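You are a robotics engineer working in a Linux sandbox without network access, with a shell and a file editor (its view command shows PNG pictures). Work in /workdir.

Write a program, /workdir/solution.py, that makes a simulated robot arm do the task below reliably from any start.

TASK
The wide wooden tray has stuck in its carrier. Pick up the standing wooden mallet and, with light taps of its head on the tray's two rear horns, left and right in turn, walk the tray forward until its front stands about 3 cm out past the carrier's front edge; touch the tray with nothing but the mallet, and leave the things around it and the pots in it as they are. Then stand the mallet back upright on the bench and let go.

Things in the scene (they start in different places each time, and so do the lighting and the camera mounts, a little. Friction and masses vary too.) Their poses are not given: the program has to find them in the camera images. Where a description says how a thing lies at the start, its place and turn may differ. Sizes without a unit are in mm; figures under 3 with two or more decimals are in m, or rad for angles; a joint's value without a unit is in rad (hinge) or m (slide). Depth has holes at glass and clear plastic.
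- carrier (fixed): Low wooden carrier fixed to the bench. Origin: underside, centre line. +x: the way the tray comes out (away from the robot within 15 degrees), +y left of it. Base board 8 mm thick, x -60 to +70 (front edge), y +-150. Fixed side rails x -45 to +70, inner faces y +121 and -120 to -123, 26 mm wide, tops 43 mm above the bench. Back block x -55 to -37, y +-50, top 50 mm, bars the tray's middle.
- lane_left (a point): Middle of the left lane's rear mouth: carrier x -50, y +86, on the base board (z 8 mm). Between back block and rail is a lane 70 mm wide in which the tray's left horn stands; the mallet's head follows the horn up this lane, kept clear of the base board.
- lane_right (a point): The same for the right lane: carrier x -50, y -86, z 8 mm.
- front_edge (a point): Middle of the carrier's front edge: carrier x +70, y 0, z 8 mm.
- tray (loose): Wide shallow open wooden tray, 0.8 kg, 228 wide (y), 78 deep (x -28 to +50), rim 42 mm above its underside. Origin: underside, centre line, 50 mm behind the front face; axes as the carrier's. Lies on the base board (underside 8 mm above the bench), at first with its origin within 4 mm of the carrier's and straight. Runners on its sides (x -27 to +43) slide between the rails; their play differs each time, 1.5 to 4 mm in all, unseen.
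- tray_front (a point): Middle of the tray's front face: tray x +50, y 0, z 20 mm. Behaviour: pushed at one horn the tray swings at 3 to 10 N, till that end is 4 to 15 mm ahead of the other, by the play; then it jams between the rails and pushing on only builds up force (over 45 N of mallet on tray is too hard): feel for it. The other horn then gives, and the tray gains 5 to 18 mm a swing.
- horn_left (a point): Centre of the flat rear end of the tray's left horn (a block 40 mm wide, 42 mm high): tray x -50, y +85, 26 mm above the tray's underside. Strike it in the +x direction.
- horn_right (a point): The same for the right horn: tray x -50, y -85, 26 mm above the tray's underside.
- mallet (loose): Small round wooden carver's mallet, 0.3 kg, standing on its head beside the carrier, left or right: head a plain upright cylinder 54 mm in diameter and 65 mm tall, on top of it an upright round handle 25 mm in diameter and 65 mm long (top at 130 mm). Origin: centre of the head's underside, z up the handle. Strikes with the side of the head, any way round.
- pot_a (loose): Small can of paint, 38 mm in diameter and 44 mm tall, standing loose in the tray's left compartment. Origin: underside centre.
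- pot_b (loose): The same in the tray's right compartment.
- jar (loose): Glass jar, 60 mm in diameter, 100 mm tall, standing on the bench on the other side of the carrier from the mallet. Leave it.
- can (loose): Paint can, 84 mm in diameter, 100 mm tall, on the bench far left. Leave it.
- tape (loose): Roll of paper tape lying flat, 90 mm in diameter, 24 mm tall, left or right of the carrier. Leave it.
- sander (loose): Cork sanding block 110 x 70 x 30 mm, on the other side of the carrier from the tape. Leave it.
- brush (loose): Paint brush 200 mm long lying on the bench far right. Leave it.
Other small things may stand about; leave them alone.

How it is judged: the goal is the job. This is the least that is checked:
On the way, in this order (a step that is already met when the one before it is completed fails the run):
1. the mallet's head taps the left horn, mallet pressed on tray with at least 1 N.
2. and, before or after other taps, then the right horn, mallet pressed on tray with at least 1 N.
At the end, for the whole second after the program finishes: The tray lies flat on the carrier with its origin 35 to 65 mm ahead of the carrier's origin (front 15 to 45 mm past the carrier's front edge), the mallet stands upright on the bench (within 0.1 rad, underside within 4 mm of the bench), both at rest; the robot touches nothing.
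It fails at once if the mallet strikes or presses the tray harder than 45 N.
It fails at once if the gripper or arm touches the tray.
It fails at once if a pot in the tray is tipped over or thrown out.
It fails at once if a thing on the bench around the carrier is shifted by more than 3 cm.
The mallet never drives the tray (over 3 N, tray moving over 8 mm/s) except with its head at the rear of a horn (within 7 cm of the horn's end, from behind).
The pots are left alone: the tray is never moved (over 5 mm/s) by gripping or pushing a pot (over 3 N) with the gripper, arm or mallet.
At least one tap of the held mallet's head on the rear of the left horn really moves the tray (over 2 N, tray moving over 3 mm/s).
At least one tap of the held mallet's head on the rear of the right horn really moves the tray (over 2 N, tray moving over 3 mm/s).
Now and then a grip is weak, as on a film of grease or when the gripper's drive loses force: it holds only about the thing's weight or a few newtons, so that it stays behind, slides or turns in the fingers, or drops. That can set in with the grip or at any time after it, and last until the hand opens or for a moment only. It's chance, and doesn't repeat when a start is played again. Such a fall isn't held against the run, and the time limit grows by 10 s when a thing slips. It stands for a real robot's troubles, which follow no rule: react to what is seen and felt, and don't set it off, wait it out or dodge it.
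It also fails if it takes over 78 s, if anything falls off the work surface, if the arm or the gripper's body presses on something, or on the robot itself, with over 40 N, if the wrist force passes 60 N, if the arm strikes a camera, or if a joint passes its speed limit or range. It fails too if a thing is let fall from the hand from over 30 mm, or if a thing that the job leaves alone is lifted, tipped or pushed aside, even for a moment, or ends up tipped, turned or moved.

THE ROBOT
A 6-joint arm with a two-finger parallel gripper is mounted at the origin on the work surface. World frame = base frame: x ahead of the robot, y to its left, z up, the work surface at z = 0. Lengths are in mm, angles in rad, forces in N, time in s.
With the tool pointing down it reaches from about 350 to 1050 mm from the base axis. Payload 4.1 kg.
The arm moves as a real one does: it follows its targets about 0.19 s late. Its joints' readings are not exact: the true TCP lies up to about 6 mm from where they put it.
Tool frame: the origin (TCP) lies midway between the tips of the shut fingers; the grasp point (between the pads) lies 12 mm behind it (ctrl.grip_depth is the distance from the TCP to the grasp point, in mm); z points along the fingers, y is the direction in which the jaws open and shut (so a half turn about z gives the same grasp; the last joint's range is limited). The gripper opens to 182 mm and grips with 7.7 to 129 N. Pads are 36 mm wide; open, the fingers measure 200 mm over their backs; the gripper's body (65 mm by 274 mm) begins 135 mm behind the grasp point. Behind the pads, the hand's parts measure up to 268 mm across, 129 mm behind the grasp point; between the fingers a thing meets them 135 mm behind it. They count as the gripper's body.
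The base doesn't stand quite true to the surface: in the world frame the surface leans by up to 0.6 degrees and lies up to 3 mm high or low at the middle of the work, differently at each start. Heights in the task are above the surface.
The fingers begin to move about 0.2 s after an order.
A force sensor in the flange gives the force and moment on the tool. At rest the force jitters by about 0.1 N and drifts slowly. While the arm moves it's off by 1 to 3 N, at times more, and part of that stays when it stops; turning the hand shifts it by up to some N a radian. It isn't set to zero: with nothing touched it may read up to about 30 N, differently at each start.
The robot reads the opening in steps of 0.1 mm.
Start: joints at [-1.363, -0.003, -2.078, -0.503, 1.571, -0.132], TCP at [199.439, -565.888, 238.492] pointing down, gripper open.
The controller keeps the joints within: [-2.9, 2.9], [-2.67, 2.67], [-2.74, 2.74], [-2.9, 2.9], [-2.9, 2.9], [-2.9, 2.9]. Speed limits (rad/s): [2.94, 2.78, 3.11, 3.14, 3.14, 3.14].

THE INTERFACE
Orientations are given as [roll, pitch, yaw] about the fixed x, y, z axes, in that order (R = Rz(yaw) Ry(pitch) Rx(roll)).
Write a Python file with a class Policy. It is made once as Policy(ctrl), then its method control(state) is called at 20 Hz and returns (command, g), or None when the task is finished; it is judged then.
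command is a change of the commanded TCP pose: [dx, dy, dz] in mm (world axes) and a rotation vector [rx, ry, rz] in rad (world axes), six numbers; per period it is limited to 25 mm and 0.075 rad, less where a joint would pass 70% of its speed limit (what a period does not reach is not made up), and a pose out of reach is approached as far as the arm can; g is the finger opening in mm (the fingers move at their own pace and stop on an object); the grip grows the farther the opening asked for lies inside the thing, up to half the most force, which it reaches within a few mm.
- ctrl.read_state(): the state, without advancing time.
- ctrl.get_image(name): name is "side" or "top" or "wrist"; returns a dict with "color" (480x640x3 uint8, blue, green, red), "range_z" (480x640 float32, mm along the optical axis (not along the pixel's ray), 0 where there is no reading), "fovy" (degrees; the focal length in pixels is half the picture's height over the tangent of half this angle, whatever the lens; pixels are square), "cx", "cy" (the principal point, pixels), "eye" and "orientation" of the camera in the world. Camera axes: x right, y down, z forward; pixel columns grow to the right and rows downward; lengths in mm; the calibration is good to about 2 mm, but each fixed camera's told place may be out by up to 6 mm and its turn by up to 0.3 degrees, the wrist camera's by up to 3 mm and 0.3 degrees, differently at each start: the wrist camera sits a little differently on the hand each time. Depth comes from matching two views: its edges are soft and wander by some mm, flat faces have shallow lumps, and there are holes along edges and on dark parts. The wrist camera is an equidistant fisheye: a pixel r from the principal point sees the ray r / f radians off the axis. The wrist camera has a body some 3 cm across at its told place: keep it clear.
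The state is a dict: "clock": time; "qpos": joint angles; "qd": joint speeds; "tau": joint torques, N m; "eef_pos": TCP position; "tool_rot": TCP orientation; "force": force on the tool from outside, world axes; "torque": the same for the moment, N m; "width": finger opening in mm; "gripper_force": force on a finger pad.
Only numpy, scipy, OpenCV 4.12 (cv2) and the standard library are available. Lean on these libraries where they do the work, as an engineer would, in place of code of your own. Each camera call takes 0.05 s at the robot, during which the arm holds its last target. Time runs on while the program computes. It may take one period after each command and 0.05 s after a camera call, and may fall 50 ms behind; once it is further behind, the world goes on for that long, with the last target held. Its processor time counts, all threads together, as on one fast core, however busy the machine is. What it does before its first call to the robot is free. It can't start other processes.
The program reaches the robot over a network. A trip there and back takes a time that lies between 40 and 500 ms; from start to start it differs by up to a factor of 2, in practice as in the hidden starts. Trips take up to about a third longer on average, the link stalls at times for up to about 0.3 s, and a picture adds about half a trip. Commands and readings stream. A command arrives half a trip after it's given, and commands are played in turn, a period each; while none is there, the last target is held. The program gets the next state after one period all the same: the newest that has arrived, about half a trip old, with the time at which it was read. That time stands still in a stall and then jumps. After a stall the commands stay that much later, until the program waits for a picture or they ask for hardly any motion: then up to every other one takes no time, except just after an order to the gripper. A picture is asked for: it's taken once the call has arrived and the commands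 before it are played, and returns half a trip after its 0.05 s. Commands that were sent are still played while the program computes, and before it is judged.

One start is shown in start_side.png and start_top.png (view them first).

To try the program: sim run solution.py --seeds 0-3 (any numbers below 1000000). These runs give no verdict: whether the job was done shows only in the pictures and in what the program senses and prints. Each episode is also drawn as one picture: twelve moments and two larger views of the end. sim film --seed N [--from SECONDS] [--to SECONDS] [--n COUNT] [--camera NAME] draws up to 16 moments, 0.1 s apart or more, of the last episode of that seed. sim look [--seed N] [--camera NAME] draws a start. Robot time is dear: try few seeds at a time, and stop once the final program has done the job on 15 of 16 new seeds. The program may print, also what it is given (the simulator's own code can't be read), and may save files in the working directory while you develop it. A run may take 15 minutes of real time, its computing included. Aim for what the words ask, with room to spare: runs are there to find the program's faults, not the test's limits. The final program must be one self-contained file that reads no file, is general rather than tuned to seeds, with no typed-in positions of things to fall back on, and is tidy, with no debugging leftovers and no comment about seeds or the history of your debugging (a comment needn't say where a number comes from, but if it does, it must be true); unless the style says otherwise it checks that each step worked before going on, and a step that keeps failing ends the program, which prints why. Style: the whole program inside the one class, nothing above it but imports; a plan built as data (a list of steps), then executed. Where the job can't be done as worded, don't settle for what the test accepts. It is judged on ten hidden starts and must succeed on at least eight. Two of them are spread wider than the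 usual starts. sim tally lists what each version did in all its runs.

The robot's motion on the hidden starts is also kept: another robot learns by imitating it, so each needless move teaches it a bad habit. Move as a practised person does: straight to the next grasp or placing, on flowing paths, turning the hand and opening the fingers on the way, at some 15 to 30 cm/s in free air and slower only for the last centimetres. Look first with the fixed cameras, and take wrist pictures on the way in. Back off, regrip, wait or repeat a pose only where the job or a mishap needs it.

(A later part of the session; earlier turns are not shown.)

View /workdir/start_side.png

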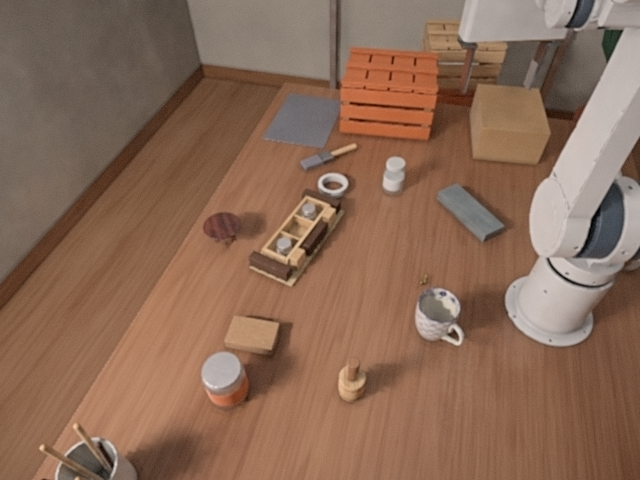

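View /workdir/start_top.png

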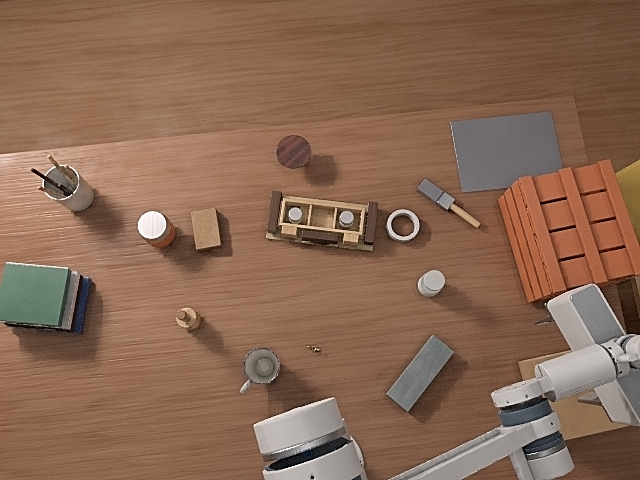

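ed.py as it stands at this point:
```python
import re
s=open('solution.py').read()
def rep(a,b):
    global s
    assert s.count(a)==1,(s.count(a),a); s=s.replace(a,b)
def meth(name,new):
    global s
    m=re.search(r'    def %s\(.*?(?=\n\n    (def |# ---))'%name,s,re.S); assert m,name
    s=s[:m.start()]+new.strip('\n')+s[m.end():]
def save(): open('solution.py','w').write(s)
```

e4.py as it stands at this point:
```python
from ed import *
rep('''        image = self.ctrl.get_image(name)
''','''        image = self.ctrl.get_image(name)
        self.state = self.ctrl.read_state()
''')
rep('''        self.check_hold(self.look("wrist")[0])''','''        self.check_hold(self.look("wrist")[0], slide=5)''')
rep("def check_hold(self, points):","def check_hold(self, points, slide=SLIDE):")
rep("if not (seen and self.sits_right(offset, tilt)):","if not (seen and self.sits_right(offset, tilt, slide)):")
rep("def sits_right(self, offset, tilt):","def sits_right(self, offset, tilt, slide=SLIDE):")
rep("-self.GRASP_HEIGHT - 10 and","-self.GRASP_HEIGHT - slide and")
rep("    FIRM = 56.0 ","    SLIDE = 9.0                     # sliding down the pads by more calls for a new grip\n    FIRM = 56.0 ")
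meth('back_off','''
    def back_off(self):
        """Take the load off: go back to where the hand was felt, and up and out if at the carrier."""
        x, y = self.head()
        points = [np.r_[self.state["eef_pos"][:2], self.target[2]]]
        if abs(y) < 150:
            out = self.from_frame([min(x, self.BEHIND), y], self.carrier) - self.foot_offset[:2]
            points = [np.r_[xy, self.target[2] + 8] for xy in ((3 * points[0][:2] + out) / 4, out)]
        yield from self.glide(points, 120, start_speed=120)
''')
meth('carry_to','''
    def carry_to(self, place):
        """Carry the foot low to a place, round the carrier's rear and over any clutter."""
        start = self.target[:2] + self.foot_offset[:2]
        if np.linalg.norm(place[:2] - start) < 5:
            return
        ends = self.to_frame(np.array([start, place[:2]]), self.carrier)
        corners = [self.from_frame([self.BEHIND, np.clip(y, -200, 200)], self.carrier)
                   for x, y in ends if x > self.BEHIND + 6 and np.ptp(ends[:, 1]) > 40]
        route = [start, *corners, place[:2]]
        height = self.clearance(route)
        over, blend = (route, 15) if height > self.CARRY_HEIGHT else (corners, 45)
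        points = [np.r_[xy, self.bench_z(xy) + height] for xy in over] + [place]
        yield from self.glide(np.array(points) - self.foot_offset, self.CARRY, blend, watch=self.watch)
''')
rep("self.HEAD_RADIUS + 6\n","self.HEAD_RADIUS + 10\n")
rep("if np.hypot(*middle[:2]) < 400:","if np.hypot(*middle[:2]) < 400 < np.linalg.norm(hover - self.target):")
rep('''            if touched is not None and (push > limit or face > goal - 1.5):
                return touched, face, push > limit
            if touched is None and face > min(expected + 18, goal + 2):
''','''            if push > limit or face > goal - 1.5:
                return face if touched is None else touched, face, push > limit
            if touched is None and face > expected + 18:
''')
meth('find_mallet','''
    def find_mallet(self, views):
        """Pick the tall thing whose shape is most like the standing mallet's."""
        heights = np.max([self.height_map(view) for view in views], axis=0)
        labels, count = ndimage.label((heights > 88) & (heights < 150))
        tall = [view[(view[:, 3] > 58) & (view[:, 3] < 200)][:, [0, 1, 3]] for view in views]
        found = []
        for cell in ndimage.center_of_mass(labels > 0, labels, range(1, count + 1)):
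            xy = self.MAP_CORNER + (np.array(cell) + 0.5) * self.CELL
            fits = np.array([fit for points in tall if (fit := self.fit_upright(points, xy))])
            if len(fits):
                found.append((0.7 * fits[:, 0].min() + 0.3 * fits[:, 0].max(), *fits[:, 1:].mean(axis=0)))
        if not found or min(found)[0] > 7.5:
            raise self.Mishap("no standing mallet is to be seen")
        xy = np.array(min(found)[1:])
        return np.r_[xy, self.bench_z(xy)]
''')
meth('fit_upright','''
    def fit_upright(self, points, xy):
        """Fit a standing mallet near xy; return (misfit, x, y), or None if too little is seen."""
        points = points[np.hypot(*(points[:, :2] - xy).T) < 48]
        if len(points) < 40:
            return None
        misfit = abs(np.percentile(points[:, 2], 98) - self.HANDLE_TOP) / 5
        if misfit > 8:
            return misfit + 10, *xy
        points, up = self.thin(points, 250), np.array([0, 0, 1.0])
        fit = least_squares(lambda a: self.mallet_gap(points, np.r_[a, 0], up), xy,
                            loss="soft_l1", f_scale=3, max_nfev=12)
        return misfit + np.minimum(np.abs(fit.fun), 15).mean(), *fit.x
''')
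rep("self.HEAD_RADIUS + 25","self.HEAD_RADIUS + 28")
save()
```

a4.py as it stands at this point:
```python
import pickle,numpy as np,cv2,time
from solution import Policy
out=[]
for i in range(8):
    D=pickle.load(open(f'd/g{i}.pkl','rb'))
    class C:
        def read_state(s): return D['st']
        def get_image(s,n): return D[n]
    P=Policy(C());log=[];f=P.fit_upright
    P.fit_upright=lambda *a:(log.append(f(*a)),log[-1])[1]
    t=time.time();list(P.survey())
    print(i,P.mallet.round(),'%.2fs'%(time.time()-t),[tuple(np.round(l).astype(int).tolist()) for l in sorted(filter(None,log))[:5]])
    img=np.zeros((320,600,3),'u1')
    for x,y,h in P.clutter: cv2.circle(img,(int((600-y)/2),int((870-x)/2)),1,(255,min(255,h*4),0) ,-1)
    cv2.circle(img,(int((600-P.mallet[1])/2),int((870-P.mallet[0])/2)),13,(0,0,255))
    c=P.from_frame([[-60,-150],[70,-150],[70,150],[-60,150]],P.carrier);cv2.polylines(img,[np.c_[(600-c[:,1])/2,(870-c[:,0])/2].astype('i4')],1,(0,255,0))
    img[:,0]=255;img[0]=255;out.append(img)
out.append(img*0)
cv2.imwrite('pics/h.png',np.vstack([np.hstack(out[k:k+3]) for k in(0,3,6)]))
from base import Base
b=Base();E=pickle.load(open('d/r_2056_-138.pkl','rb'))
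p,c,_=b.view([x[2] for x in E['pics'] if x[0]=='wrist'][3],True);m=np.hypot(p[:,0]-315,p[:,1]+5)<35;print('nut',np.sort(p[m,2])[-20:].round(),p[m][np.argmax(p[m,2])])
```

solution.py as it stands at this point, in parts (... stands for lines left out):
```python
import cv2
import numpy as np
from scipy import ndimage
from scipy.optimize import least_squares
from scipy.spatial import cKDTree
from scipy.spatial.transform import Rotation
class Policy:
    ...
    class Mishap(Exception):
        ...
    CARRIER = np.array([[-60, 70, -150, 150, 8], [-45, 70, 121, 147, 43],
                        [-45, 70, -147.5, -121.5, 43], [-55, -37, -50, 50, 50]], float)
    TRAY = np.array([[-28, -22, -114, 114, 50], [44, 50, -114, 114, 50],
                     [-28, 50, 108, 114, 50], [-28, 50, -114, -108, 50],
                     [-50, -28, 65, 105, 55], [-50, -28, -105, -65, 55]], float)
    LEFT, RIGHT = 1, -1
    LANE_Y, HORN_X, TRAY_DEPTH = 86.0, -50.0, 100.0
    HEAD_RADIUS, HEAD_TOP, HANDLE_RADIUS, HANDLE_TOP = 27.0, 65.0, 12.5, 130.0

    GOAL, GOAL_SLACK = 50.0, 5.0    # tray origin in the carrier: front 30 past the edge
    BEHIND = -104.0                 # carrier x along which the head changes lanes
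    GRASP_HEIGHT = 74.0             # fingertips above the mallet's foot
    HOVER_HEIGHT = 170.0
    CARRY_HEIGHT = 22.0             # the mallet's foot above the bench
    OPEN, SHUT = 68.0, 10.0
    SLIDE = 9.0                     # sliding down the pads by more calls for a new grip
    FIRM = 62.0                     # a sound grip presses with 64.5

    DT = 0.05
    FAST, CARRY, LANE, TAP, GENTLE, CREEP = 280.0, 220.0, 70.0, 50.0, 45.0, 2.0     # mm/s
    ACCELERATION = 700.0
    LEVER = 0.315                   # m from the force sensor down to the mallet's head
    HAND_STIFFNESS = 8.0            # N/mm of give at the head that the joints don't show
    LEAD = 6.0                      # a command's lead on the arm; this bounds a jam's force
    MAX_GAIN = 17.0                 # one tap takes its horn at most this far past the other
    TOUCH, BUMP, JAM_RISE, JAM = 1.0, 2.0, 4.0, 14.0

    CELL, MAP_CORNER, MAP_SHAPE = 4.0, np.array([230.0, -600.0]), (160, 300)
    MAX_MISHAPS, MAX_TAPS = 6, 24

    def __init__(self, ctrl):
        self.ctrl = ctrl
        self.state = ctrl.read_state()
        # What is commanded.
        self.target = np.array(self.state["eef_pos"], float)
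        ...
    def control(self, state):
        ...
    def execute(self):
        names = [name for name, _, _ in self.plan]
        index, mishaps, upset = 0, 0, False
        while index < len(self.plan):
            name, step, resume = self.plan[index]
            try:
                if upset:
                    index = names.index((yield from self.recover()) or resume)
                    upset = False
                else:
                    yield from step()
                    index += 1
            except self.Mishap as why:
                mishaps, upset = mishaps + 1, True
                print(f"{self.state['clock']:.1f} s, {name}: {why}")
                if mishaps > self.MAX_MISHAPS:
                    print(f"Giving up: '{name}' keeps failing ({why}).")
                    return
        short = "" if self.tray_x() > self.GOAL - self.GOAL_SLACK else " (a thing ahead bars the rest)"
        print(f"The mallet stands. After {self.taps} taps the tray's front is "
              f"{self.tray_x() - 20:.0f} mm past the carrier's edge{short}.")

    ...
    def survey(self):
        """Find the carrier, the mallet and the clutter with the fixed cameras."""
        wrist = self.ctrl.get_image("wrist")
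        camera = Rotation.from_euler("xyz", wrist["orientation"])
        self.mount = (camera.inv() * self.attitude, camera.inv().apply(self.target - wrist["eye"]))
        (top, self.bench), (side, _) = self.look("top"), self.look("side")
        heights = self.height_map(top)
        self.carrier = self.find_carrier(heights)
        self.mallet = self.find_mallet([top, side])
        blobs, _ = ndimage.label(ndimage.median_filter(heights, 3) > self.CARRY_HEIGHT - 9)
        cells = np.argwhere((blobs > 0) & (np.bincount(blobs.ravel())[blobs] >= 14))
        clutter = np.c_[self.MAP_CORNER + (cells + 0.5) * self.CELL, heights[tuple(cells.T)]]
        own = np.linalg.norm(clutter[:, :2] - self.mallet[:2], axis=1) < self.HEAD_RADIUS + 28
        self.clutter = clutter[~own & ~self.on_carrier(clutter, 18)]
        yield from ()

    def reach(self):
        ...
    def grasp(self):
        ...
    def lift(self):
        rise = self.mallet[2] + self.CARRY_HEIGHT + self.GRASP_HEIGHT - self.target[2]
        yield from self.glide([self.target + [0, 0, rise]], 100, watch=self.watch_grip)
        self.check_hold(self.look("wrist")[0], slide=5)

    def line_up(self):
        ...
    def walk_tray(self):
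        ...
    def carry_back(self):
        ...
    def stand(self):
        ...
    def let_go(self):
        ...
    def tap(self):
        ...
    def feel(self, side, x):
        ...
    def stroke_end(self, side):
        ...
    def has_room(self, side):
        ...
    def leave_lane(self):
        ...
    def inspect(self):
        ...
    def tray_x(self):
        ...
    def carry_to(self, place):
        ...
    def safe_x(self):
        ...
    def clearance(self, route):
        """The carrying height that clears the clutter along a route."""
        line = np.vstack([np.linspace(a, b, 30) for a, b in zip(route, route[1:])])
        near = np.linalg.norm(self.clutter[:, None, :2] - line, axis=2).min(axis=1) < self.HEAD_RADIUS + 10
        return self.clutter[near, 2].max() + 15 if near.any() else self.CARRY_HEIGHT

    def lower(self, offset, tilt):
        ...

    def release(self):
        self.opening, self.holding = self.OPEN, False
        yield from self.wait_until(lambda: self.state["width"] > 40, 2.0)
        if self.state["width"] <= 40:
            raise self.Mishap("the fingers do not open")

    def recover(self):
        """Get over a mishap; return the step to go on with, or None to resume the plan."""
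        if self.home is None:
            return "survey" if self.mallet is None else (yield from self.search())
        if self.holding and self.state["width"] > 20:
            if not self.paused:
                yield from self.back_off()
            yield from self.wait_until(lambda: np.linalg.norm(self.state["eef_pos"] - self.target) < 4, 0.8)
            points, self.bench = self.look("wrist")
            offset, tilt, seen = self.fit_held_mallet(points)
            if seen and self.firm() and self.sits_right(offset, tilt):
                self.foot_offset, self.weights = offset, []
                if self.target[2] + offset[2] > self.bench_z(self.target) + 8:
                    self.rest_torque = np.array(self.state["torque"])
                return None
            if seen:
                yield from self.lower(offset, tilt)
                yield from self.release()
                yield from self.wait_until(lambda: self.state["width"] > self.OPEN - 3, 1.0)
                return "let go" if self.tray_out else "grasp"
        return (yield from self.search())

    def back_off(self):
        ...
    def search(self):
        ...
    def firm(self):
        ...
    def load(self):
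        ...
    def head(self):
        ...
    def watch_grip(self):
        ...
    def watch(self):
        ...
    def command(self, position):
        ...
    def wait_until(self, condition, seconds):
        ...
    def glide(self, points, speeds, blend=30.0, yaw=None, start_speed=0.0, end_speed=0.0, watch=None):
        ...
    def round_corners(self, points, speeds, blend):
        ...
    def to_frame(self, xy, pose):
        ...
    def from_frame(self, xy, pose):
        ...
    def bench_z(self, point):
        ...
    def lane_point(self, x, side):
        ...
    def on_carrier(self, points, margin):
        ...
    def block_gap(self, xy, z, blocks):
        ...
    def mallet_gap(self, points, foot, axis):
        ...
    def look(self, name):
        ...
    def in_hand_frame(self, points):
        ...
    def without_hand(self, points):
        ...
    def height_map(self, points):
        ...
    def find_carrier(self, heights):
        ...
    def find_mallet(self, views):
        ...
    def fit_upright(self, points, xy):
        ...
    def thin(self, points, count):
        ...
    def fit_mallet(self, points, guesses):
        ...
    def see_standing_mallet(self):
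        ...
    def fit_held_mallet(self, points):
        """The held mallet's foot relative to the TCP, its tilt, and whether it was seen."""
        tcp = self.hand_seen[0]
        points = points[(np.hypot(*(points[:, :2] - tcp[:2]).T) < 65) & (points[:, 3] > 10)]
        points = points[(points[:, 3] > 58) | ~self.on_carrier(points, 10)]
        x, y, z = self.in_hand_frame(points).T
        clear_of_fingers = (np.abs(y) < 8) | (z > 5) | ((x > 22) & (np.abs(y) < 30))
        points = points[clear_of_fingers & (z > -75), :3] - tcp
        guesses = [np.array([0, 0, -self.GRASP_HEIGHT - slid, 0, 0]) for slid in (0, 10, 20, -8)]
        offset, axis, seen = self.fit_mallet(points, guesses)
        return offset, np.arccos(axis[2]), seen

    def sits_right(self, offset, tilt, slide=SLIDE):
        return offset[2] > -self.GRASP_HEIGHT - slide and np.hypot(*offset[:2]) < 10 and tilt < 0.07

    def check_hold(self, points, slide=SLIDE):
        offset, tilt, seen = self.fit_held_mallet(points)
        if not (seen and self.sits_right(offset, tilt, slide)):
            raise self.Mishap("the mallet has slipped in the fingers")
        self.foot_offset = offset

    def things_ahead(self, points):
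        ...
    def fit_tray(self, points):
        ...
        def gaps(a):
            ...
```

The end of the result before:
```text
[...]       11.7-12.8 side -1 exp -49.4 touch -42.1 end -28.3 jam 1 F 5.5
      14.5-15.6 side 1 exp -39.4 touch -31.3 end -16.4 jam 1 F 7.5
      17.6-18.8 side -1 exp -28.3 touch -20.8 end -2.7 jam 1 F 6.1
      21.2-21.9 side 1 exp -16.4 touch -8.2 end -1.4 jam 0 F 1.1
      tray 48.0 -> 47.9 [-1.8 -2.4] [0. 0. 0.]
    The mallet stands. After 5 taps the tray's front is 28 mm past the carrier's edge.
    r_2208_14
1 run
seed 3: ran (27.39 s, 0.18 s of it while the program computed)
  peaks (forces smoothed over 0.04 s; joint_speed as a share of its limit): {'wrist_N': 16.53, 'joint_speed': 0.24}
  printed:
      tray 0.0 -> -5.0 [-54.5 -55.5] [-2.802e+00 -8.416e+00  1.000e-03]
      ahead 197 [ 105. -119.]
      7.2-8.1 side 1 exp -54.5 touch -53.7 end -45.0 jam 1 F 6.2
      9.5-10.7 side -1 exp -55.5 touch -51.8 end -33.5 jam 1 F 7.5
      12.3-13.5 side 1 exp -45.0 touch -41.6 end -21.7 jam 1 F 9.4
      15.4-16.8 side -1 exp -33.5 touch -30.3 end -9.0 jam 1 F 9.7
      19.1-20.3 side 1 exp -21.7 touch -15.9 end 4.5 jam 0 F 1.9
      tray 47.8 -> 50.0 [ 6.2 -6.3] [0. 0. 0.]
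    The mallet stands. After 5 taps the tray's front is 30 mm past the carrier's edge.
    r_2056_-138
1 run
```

```bash
cd /workdir; python3 - <<'E'
import pickle
for f in('r_2409_-205','r_2175_-196'):
  last=None
  for l in pickle.load(open(f'd/{f}.pkl','rb'))['log']:
    s=l[2];k=(round(s['width'],1),round(s['gripper_force']))
    if k!=last and s['width']<26: print(l[0],round(s['clock'],2),k,s['eef_pos'][2].round(1))
    last=k
E
cat > e11.py <<'E'
from ed import *
rep(', slide=5)',')')
rep("def check_hold(self, points, slide=SLIDE):","def check_hold(self, points):")
rep("self.sits_right(offset, tilt, slide))","self.sits_right(offset, tilt))")
rep("def sits_right(self, offset, tilt, slide=SLIDE):","def sits_right(self, offset, tilt):")
rep("-self.GRASP_HEIGHT - slide and","-self.GRASP_HEIGHT - self.SLIDE and")
rep("SLIDE = 9.0","SLIDE = 6.0")
rep("MAX_MISHAPS, MAX_TAPS = 6, 24","MAX_MISHAPS, MAX_TAPS = 8, 24")
rep("index, mishaps, upset = 0, 0, False","index, mishaps, upset = 0, [], False")
rep('''                    index = names.index((yield from self.recover()) or resume)
''','''                    again = mishaps.count(mishaps[-1]) > 1
                    index = names.index((yield from self.recover(regrip=again)) or resume)
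''')
rep("mishaps, upset = mishaps + 1, True","mishaps, upset = mishaps + [(name, self.taps)], True")
rep("if mishaps > self.MAX","if len(mishaps) > self.MAX")
rep("def recover(self):","def recover(self, regrip):")
rep("if seen and self.firm() and self.sits_right(offset, tilt):","if seen and not regrip and self.firm() and self.sits_right(offset, tilt):")
save()
s=open('inj.py').read()
open('inj.py','w').write(s[:s.index('KINDS={')]+'''KINDS={2409:("s.tag=='lift' and s.state['eef_pos'][2]>s.mallet[2]+80",1,True),
       2175:("s.tag=='line up' and s.state['clock']>7.5",999,True),
       2100:("s.taps==3 and s.tag=='feel' and s.head()[0]>-70",8,False),
       2086:("s.tag=='stand'",8,False)}
''')
E
python3 e11.py; python3 dev.py inj.py; for s in 306 308 1 4; do sim run run.py --seeds $s | grep -v "stand \[\|survey\|drawn"; done
```

```text
grasp 4.54 (24.7, 14) 75.5
lift 4.59 (24.1, 64) 75.4
line up 5.73 (24.3, 33) 99.2
line up 5.78 (24.1, 64) 98.0
line up 5.83 (24.0, 65) 97.0
line up 5.98 (24.0, 64) 97.3
line up 6.14 (24.0, 65) 97.1
line up 6.19 (24.0, 64) 96.8
line up 6.43 (24.0, 65) 98.6
line up 6.48 (24.0, 64) 98.3
line up 6.69 (24.0, 65) 97.4
line up 7.03 (24.0, 64) 97.7
line up 7.53 (24.0, 65) 87.8
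line up 7.63 (24.0, 64) 85.0
line up 7.83 (24.0, 65) 83.6
line up 7.92 (24.0, 64) 83.5
lift 9.22 (24.0, 64) 73.2
lift 9.57 (24.4, 25) 73.9
lift 9.62 (24.6, 19) 75.6
lift 9.68 (24.1, 65) 79.8
lift 9.71 (24.0, 64) 83.0
lift 6.32 (24.1, 64) 73.0
lift 6.42 (24.0, 64) 72.7
seed 306: ran (29.86 s, 0.2 s of it while the program computed)
  peaks (forces smoothed over 0.04 s; joint_speed as a share of its limit): {'wrist_N': 10.7, 'joint_speed': 0.2}
  printed:
    KIND ("s.tag=='lift' and s.state['eef_pos'][2]>s.mallet[2]+80", 1, True)
      held [ -1.5   1.5 -76.2] 0.024 True
      tray 0.0 -> 2.2 [-47.5 -48. ] [ 1.0630e+00 -1.1028e+01 -6.0000e-03]
      held [ -0.2   1.2 -76.3] 0.017 True
      8.3-9.0 side 1 exp -47.5 touch -44.5 end -41.3 jam 1 F 6.8
      10.5-11.4 side -1 exp -48.0 touch -39.9 end -32.7 jam 1 F 7.4
      13.1-14.0 side 1 exp -41.3 touch -35.2 end -26.3 jam 1 F 6.7
      15.7-16.9 side -1 exp -32.7 touch -25.6 end -17.5 jam 1 F 6.8
      18.9-20.0 side 1 exp -26.3 touch -20.0 end -10.5 jam 1 F 7.3
      22.3-23.4 side -1 exp -17.5 touch -9.0 end -0.0 jam 1 F 5.9
      tray 44.8 -> 46.5 [-5.9 -1.1] [0. 0. 0.]
      held [ -2.    0.8 -76.3] 0.019 True
      held [ -1.3   0.9 -76.3] 0.014 True
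    The mallet stands. After 6 taps the tray's front is 26 mm past the carrier's edge.
    r_2409_-205
1 run
seed 308: ran (31.65 s, 0.19 s of it while the program computed)
  peaks (forces smoothed over 0.04 s; joint_speed as a share of its limit): {'wrist_N': 9.6, 'joint_speed': 0.26}
  printed:
    KIND ("s.tag=='line up' and s.state['clock']>7.5", 999, True)
      held [  1.1  -1.  -75.6] 0.026 True
    SLIP at 7.55 [-179.  249.]
    8.0 s, line up: the mallet's foot has come down on something
      held [   3.3    7.7 -100.1] 0.006 True
      held [  1.9  -0.7 -75.9] 0.019 True
      tray 0.0 -> -3.8 [-54.1 -53.4] [-4.17   4.181  0.029]
      held [  3.2  -0.7 -76. ] 0.004 True
      12.6-13.6 side 1 exp -54.1 touch -50.8 end -42.2 jam 1 F 7.3
      15.0-16.1 side -1 exp -53.4 touch -50.0 end -30.0 jam 1 F 7.2
      17.8-18.9 side 1 exp -42.2 touch -38.4 end -17.8 jam 1 F 7.2
      20.9-22.1 side -1 exp -30.0 touch -25.3 end -3.2 jam 1 F 5.9
      24.4-25.2 side 1 exp -17.8 touch -11.8 end -0.4 jam 0 F 1.4
      tray 48.2 -> 47.6 [-0.7 -4.1] [0. 0. 0.]
      held [  2.3  -0.5 -76.1] 0.011 True
      held [  3.3  -0.7 -76. ] 0.007 True
    The mallet stands. After 5 taps the tray's front is 28 mm past the carrier's edge.
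    r_2175_-196
1 run
seed 1: ran (36.7 s, 0.29 s of it while the program computed)
  peaks (forces smoothed over 0.04 s; joint_speed as a share of its limit): {'wrist_N': 19.6, 'joint_speed': 0.24}
  printed:
    KIND ("s.taps==3 and s.tag=='feel' and s.head()[0]>-70", 8, False)
      held [  2.   -0.1 -75.6] 0.004 True
      tray 0.0 -> -2.1 [-52.  -52.3] [-1.166 -8.485  0.012]
      held [  2.4   0.1 -75.8] 0.003 True
      8.4-9.2 side 1 exp -52.0 touch -51.1 end -43.9 jam 1 F 11.0
      10.5-11.6 side -1 exp -52.3 touch -50.9 end -33.6 jam 1 F 6.4
      13.2-14.2 side 1 exp -43.9 touch -39.6 end -23.2 jam 1 F 9.5
    SLIP at 16.4167 [-69. -91.]
    16.8 s, walk the tray: the grip gave way
      held [  8.4  -1.  -97.7] 0.041 True
      held [  1.    2.8 -74.2] 0.015 True
      tray 21.6 -> 28.0 [-20.7 -23.3] [0. 0. 0.]
      held [  1.7   2.5 -74.5] 0.004 True
      21.8-22.5 side -1 exp -23.3 touch -21.8 end -13.1 jam 1 F 7.2
      24.7-25.8 side 1 exp -20.7 touch -18.9 end -0.5 jam 1 F 7.4
      tray 43.2 -> 44.4 [  0.6 -11.7] [0. 0. 0.]
      held [  0.9   2.8 -74.4] 0.017 True
      29.0-29.5 side -1 exp -11.7 touch -10.4 end -5.1 jam 0 F 1.6
      tray 47.8 -> 47.2 [-2.9 -2.8] [0. 0. 0.]
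      held [  1.3   3.  -74.3] 0.014 True
      held [  2.9   2.9 -74.2] 0.007 True
    The mallet stands. After 6 taps the tray's front is 27 mm past the carrier's edge.
    r_2100_-86
1 run
seed 4: ran (32.32 s, 0.24 s of it while the program computed)
  peaks (forces smoothed over 0.04 s; joint_speed as a share of its limit): {'wrist_N': 18.4, 'joint_speed': 0.27}
  printed:
    KIND ("s.tag=='stand'", 8, False)
      held [ -0.3  -1.7 -75.7] 0.023 True
      tray 0.0 -> -0.3 [-49.9 -50.8] [-5.249e+00 -2.729e+00 -2.000e-03]
      held [  1.6  -1.3 -75.9] 0.011 True
      10.7-11.6 side 1 exp -49.9 touch -46.2 end -37.9 jam 1 F 6.1
      13.1-14.3 side -1 exp -50.8 touch -47.4 end -26.3 jam 1 F 6.7
      16.0-17.4 side 1 exp -37.9 touch -34.4 end -12.3 jam 1 F 6.6
      19.5-20.8 side -1 exp -26.3 touch -22.6 end 1.9 jam 1 F 6.7
      tray 44.8 -> 43.8 [-14.3   1.8] [0. 0. 0.]
      held [ -0.7  -1.2 -75.9] 0.026 True
      23.9-24.6 side 1 exp -14.3 touch -11.6 end -6.1 jam 0 F 1.7
      tray 47.9 -> 48.1 [-4.9  1.1] [0. 0. 0.]
      held [ -1.   -1.  -75.9] 0.026 True
      held [  0.7  -1.  -75.8] 0.011 True
    SLIP at 28.4667 [-227.  466.]
    The mallet stands. After 5 taps the tray's front is 28 mm past the carrier's edge.
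    r_2086_-190
1 run
```

```bash
cd /workdir; cat > e12.py <<'E'
from ed import *
rep("    CARRY_HEIGHT = 22.0             # the mallet's foot above the bench\n","    CARRY_HEIGHT = 26.0             # the mallet's foot above the bench\n    CLUTTER_HEIGHT = 13.0           # anything that looks taller is carried over with room to spare\n")
rep("> self.CARRY_HEIGHT - 9)","> self.CLUTTER_HEIGHT)")
rep("return self.clutter[near, 2].max() + 15 if near.any() else self.CARRY_HEIGHT","return np.max(self.clutter[near, 2] + 20, initial=self.CARRY_HEIGHT)")
rep("for slid in (0, 10, 20, -8)","for slid in (0, 9, 18, 27, -8)")
save()
E
python3 e12.py; awk 'length>118' solution.py; sim run solution.py --seeds 400-407 | grep -v drawn;  sim run solution.py --seeds 408-415 | grep -v drawn
```

```text
seed 400: ran (30.42 s, 0.1 s of it while the program computed)
  peaks (forces smoothed over 0.04 s; joint_speed as a share of its limit): {'wrist_N': 11.69, 'joint_speed': 0.24}
  printed:
    The mallet stands. After 5 taps the tray's front is 29 mm past the carrier's edge.
seed 401: ran (31.06 s, 0.31 s of it while the program computed)
  peaks (forces smoothed over 0.04 s; joint_speed as a share of its limit): {'wrist_N': 19.19, 'joint_speed': 0.19}
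  printed:
    3.9 s, lift: the grip gave way
    The mallet stands. After 5 taps the tray's front is 30 mm past the carrier's edge.
seed 402: ran (27.23 s, 0.21 s of it while the program computed)
  peaks (forces smoothed over 0.04 s; joint_speed as a share of its limit): {'wrist_N': 8.2, 'joint_speed': 0.26}
  printed:
    The mallet stands. After 5 taps the tray's front is 29 mm past the carrier's edge.
seed 403: ran (33.67 s, 0.27 s of it while the program computed)
  peaks (forces smoothed over 0.04 s; joint_speed as a share of its limit): {'wrist_N': 14.3, 'joint_speed': 0.19}
  printed:
    The mallet stands. After 7 taps the tray's front is 29 mm past the carrier's edge.
seed 404: ran (38.21 s, 0.24 s of it while the program computed)
  peaks (forces smoothed over 0.04 s; joint_speed as a share of its limit): {'wrist_N': 23.94, 'joint_speed': 0.25}
  printed:
    The mallet stands. After 8 taps the tray's front is 28 mm past the carrier's edge.
seed 405: ran (37.32 s, 0.26 s of it while the program computed)
  peaks (forces smoothed over 0.04 s; joint_speed as a share of its limit): {'wrist_N': 15.3, 'joint_speed': 0.24}
  printed:
    7.4 s, line up: the grip gave way
    The mallet stands. After 6 taps the tray's front is 27 mm past the carrier's edge.
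seed 406: ran (28.44 s, 0.09 s of it while the program computed)
  peaks (forces smoothed over 0.04 s; joint_speed as a share of its limit): {'wrist_N': 15.32, 'joint_speed': 0.26}
  printed:
    The mallet stands. After 5 taps the tray's front is 29 mm past the carrier's edge.
seed 407: ran (38.13 s, 0.31 s of it while the program computed)
  peaks (forces smoothed over 0.04 s; joint_speed as a share of its limit): {'wrist_N': 22.27, 'joint_speed': 0.24}
  printed:
    The mallet stands. After 8 taps the tray's front is 29 mm past the carrier's edge.
8 run
seed 408: ran (24.76 s, 0.21 s of it while the program computed)
  peaks (forces smoothed over 0.04 s; joint_speed as a share of its limit): {'wrist_N': 14.45, 'joint_speed': 0.3}
  printed:
    The mallet stands. After 4 taps the tray's front is 26 mm past the carrier's edge.
seed 409: ran (29.53 s, 0.17 s of it while the program computed)
  peaks (forces smoothed over 0.04 s; joint_speed as a share of its limit): {'wrist_N': 18.55, 'joint_speed': 0.19}
  printed:
    The mallet stands. After 6 taps the tray's front is 30 mm past the carrier's edge.
seed 410: ran (30.43 s, 0.17 s of it while the program computed)
  peaks (forces smoothed over 0.04 s; joint_speed as a share of its limit): {'wrist_N': 13.64, 'joint_speed': 0.25}
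  printed:
    The mallet stands. After 5 taps the tray's front is 29 mm past the carrier's edge.
seed 411: ran (27.93 s, 0.21 s of it while the program computed)
  peaks (forces smoothed over 0.04 s; joint_speed as a share of its limit): {'wrist_N': 12.32, 'joint_speed': 0.21}
  printed:
    The mallet stands. After 5 taps the tray's front is 29 mm past the carrier's edge.
seed 412: ran (31.4 s, 0.33 s of it while the program computed)
  peaks (forces smoothed over 0.04 s; joint_speed as a share of its limit): {'wrist_N': 12.84, 'joint_speed': 0.31}
  printed:
    The mallet stands. After 5 taps the tray's front is 28 mm past the carrier's edge.
seed 413: ran (29.67 s, 0.17 s of it while the program computed)
  peaks (forces smoothed over 0.04 s; joint_speed as a share of its limit): {'wrist_N': 13.07, 'joint_speed': 0.32}
  printed:
    4.4 s, lift: the grip gave way
    The mallet stands. After 5 taps the tray's front is 28 mm past the carrier's edge.
seed 414: ran (28.18 s, 0.17 s of it while the program computed)
  peaks (forces smoothed over 0.04 s; joint_speed as a share of its limit): {'wrist_N': 17.08, 'joint_speed': 0.25}
  printed:
    The mallet stands. After 5 taps the tray's front is 28 mm past the carrier's edge.
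seed 415: ran (27.26 s, 0.2 s of it while the program computed)
  peaks (forces smoothed over 0.04 s; joint_speed as a share of its limit): {'wrist_N': 17.0, 'joint_speed': 0.25}
  printed:
    The mallet stands. After 4 taps the tray's front is 29 mm past the carrier's edge.
8 run
```

```bash
cd /workdir; python3 - <<'E'
import cv2,glob,numpy as np
I=[cv2.imread(glob.glob(f'pics/film_*_{s}.png')[0]) for s in range(400,416)]
T=[np.hstack([i[675:960,200:400],cv2.resize(i[780:1030,720:1100],(433,285))]) for i in I]
T+= [T[0]*0]*2
cv2.imwrite('pics/h.png',np.vstack([np.hstack(T[k:k+3]) for k in range(0,18,3)]))
E
sim tally | tail -8; sed -n 1,112p solution.py; grep -n "seed\|open(\|pickle" solution.py
```

View /workdir/pics/h.png

```text
version 8, run.py: 6 runs, on seeds 100-105; peak wrist force 22 N, highest fall 1 mm, largest shift of a thing to be left alone 0 mm
version 9, run.py: 1 runs, on seeds 103; peak wrist force 21 N, highest fall 0 mm, largest shift of a thing to be left alone 0 mm
version 10, solution.py: 4 runs, on seeds 200-203; peak wrist force 22 N, highest fall 0 mm, largest shift of a thing to be left alone 0 mm
version 11, solution.py: 16 runs, on seeds 300-315; peak wrist force 22 N, highest fall 0 mm, largest shift of a thing to be left alone 0 mm
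version 12, run.py: 2 runs, on seeds 306,308; peak wrist force 15 N, highest fall 0 mm, largest shift of a thing to be left alone 0 mm
version 13, run.py: 4 runs, on seeds 3,300,306,308; peak wrist force 16 N, highest fall 0 mm, largest shift of a thing to be left alone 0 mm
version 14, run.py: 4 runs, on seeds 1,4,306,308; peak wrist force 20 N, highest fall 8 mm, largest shift of a thing to be left alone 0 mm
version 15, solution.py as it stands: 16 runs, on seeds 400-415; peak wrist force 24 N, highest fall 0 mm, largest shift of a thing to be left alone 0 mm
import cv2
import numpy as np
from scipy import ndimage
from scipy.optimize import least_squares
from scipy.spatial import cKDTree
from scipy.spatial.transform import Rotation


class Policy:
    """Walks the stuck tray out of its carrier with alternating mallet taps.

    The mallet is held from above by its handle, with the jaws closing along the
    direction of the taps. Lengths are in mm, forces in N, angles in rad.
    """

    class Mishap(Exception):
        """A step's check failed."""

    # Blocks as (x from, x to, y from, y to, top above the bench), each in its own frame.
    CARRIER = np.array([[-60, 70, -150, 150, 8], [-45, 70, 121, 147, 43],
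                        [-45, 70, -147.5, -121.5, 43], [-55, -37, -50, 50, 50]], float)
    TRAY = np.array([[-28, -22, -114, 114, 50], [44, 50, -114, 114, 50],
                     [-28, 50, 108, 114, 50], [-28, 50, -114, -108, 50],
                     [-50, -28, 65, 105, 55], [-50, -28, -105, -65, 55]], float)
    LEFT, RIGHT = 1, -1
    LANE_Y, HORN_X, TRAY_DEPTH = 86.0, -50.0, 100.0
    HEAD_RADIUS, HEAD_TOP, HANDLE_RADIUS, HANDLE_TOP = 27.0, 65.0, 12.5, 130.0

    GOAL, GOAL_SLACK = 50.0, 5.0    # tray origin in the carrier: front 30 past the edge
    BEHIND = -104.0                 # carrier x along which the head changes lanes
    GRASP_HEIGHT = 74.0             # fingertips above the mallet's foot
    HOVER_HEIGHT = 170.0
    CARRY_HEIGHT = 26.0             # the mallet's foot above the bench
    CLUTTER_HEIGHT = 13.0           # anything that looks taller is carried over with room to spare
    OPEN, SHUT = 68.0, 10.0
    SLIDE = 6.0                     # sliding down the pads by more calls for a new grip
    FIRM = 62.0                     # a sound grip presses with 64.5

    DT = 0.05
    FAST, CARRY, LANE, TAP, GENTLE, CREEP = 280.0, 220.0, 70.0, 50.0, 45.0, 2.0     # mm/s
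    ACCELERATION = 700.0
    LEVER = 0.315                   # m from the force sensor down to the mallet's head
    HAND_STIFFNESS = 8.0            # N/mm of give at the head that the joints don't show
    LEAD = 6.0                      # a command's lead on the arm; this bounds a jam's force
    MAX_GAIN = 17.0                 # one tap takes its horn at most this far past the other
    TOUCH, BUMP, JAM_RISE, JAM = 1.0, 2.0, 4.0, 14.0

    CELL, MAP_CORNER, MAP_SHAPE = 4.0, np.array([230.0, -600.0]), (160, 300)
    MAX_MISHAPS, MAX_TAPS = 8, 24

    def __init__(self, ctrl):
        self.ctrl = ctrl
        self.state = ctrl.read_state()
        # What is commanded.
        self.target = np.array(self.state["eef_pos"], float)
        self.attitude = Rotation.from_euler("xyz", self.state["tool_rot"])
        self.yaw = self.state["tool_rot"][2]
        self.opening = self.state["width"]
        self.paused = True                  # nothing has been commanded since the last picture
        # What has been seen.
        self.mount = self.hand_seen = None  # the hand in the wrist camera, and in its last picture
        self.bench = self.carrier = None    # plane z = ax + by + c; pose (x, y, turn)
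        self.clutter = self.ahead = None    # things on the bench, and in the tray's way
        self.mallet = self.home = None      # where the foot stood last, and at the start
        self.horns = {self.LEFT: self.HORN_X, self.RIGHT: self.HORN_X}      # rear ends, carrier x
        # The grip.
        self.holding = False
        self.foot_offset = self.rest_torque = self.weights = None
        # The tapping.
        self.side, self.taps, self.tray_out = self.LEFT, 0, False
        self.sure_gain = 4.0                # a horn gets at least this far past the other's last stop

        # Name, action, and the step to resume at if a mishap leaves the mallet well in hand.
        self.plan = [
            ("survey", self.survey, "survey"),
            ("reach", self.reach, "reach"),
            ("grasp", self.grasp, "lift"),
            ("lift", self.lift, "lift"),
            ("line up", self.line_up, "line up"),
            ("walk the tray", self.walk_tray, "line up"),
            ("carry back", self.carry_back, "carry back"),
            ("stand", self.stand, "stand"),
            ("let go", self.let_go, "let go"),
        ]
        self.commands = self.execute()

    def control(self, state):
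        self.state = state
        return next(self.commands, None)

    def execute(self):
        names = [name for name, _, _ in self.plan]
        index, mishaps, upset = 0, [], False
        while index < len(self.plan):
            name, step, resume = self.plan[index]
            try:
                if upset:
                    again = mishaps.count(mishaps[-1]) > 1
                    index = names.index((yield from self.recover(regrip=again)) or resume)
                    upset = False
                else:
                    yield from step()
                    index += 1
            except self.Mishap as why:
                mishaps, upset = mishaps + [(name, self.taps)], True
                print(f"{self.state['clock']:.1f} s, {name}: {why}")
                if len(mishaps) > self.MAX_MISHAPS:
                    print(f"Giving up: '{name}' keeps failing ({why}).")
                    return
        short = "" if self.tray_x() > self.GOAL - self.GOAL_SLACK else " (a thing ahead bars the rest)"
        print(f"The mallet stands. After {self.taps} taps the tray's front is "
              f"{self.tray_x() - 20:.0f} mm past the carrier's edge{short}.")
```

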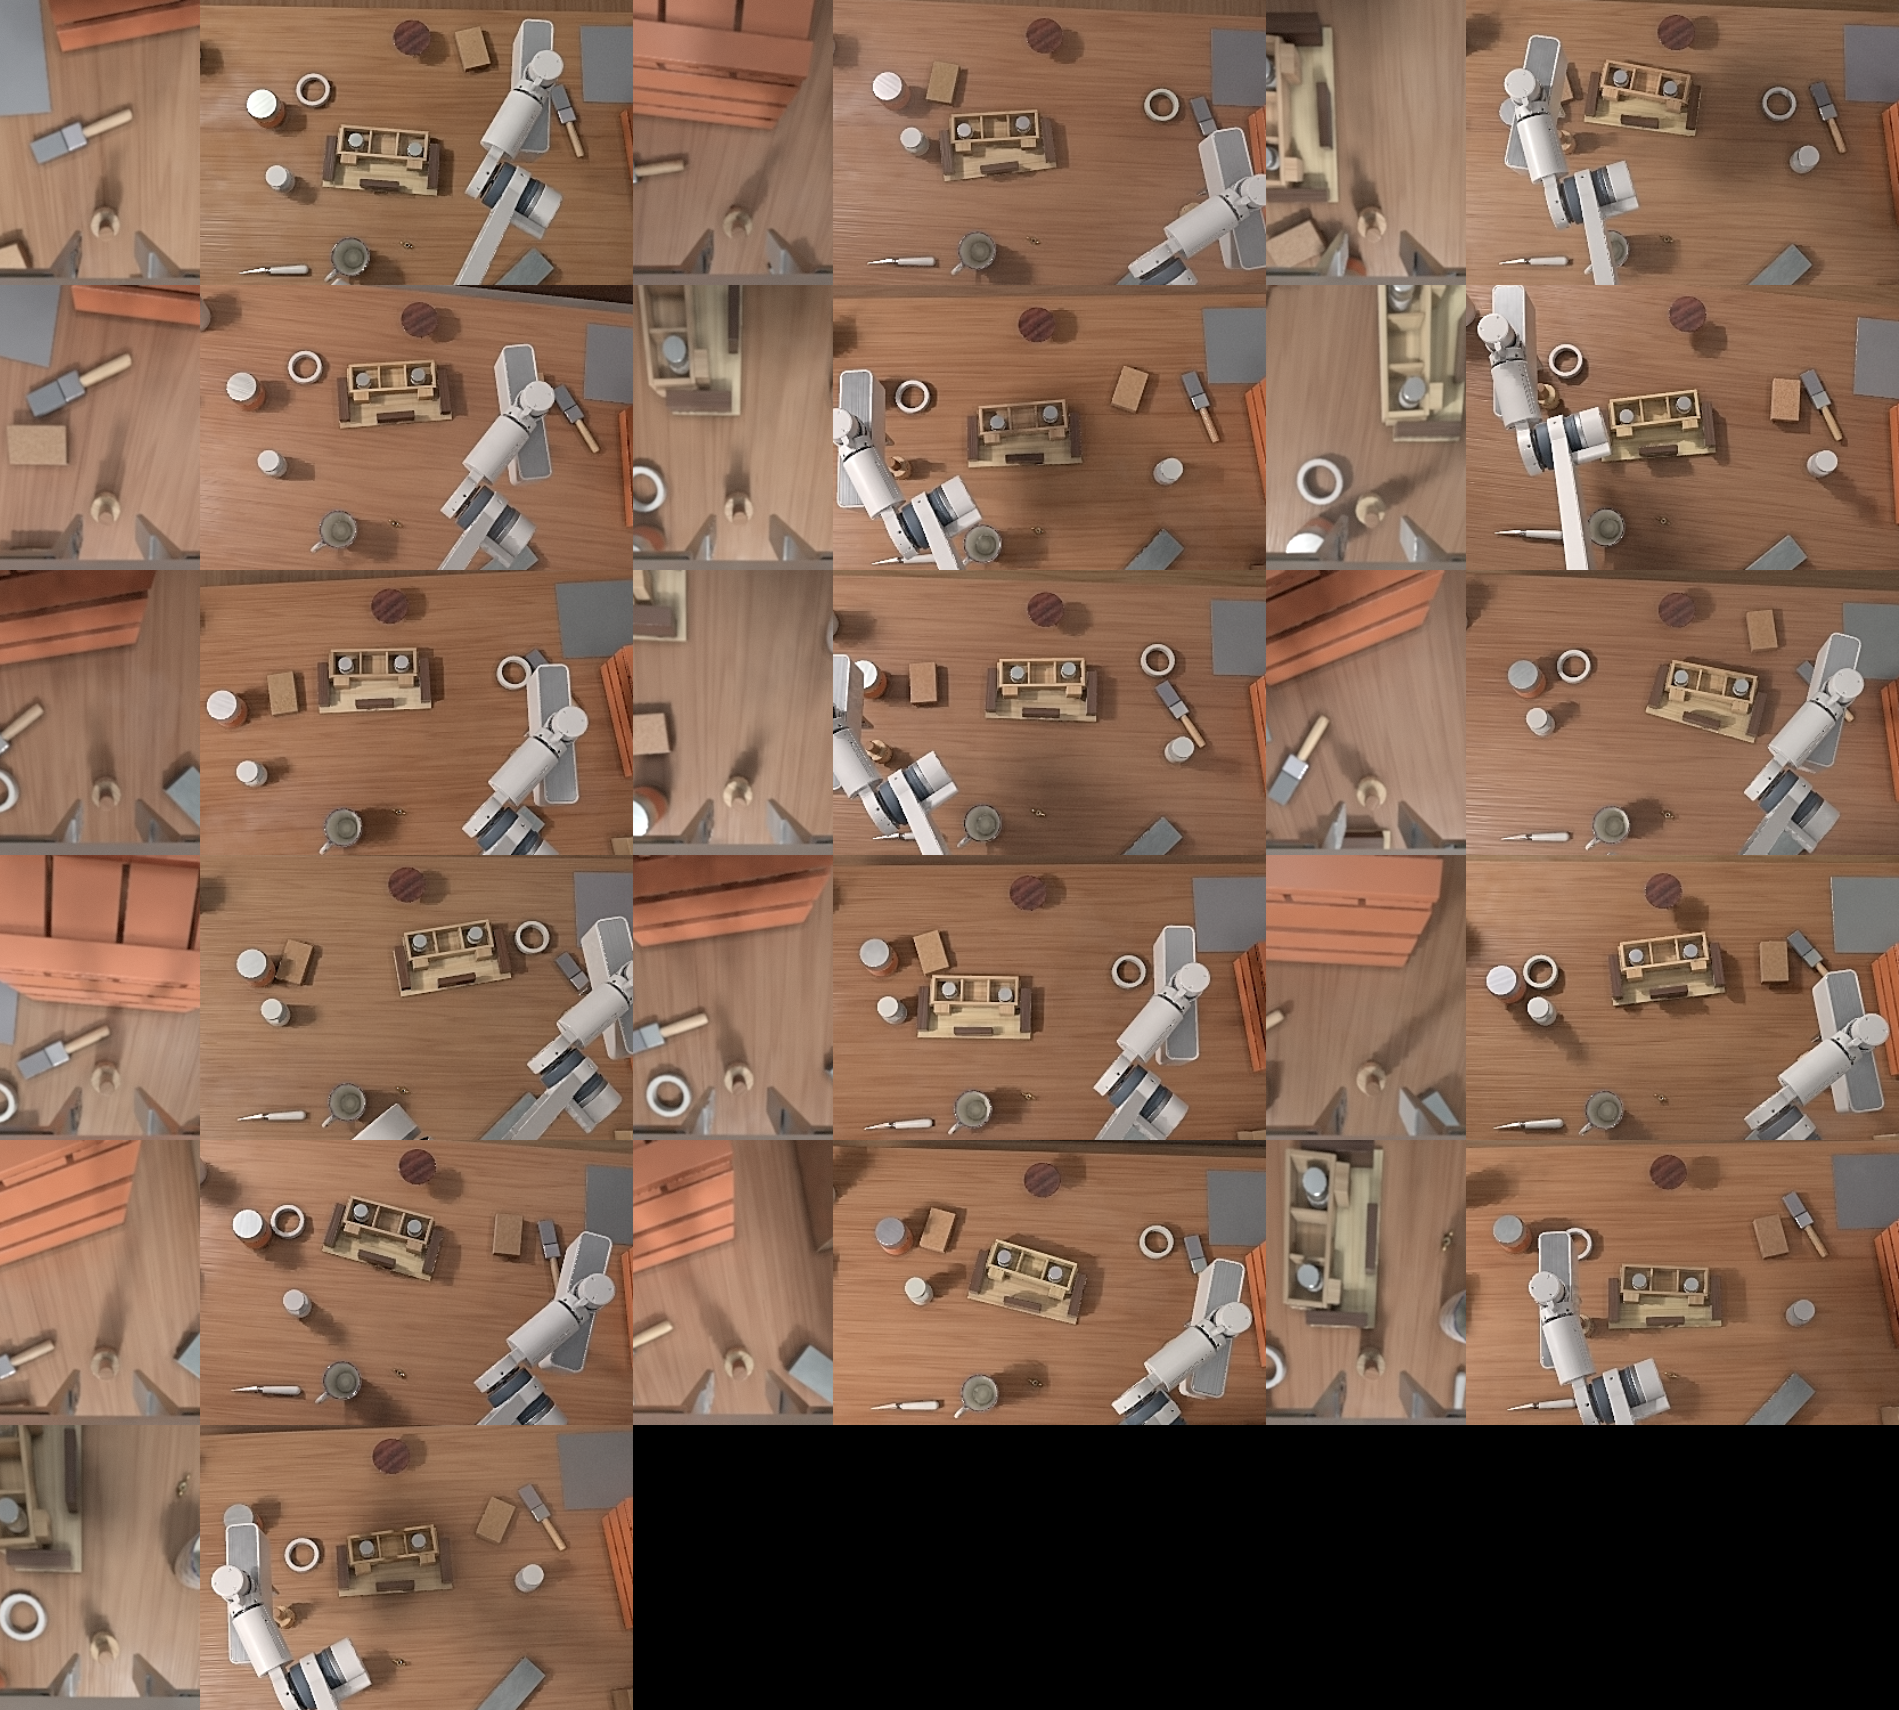

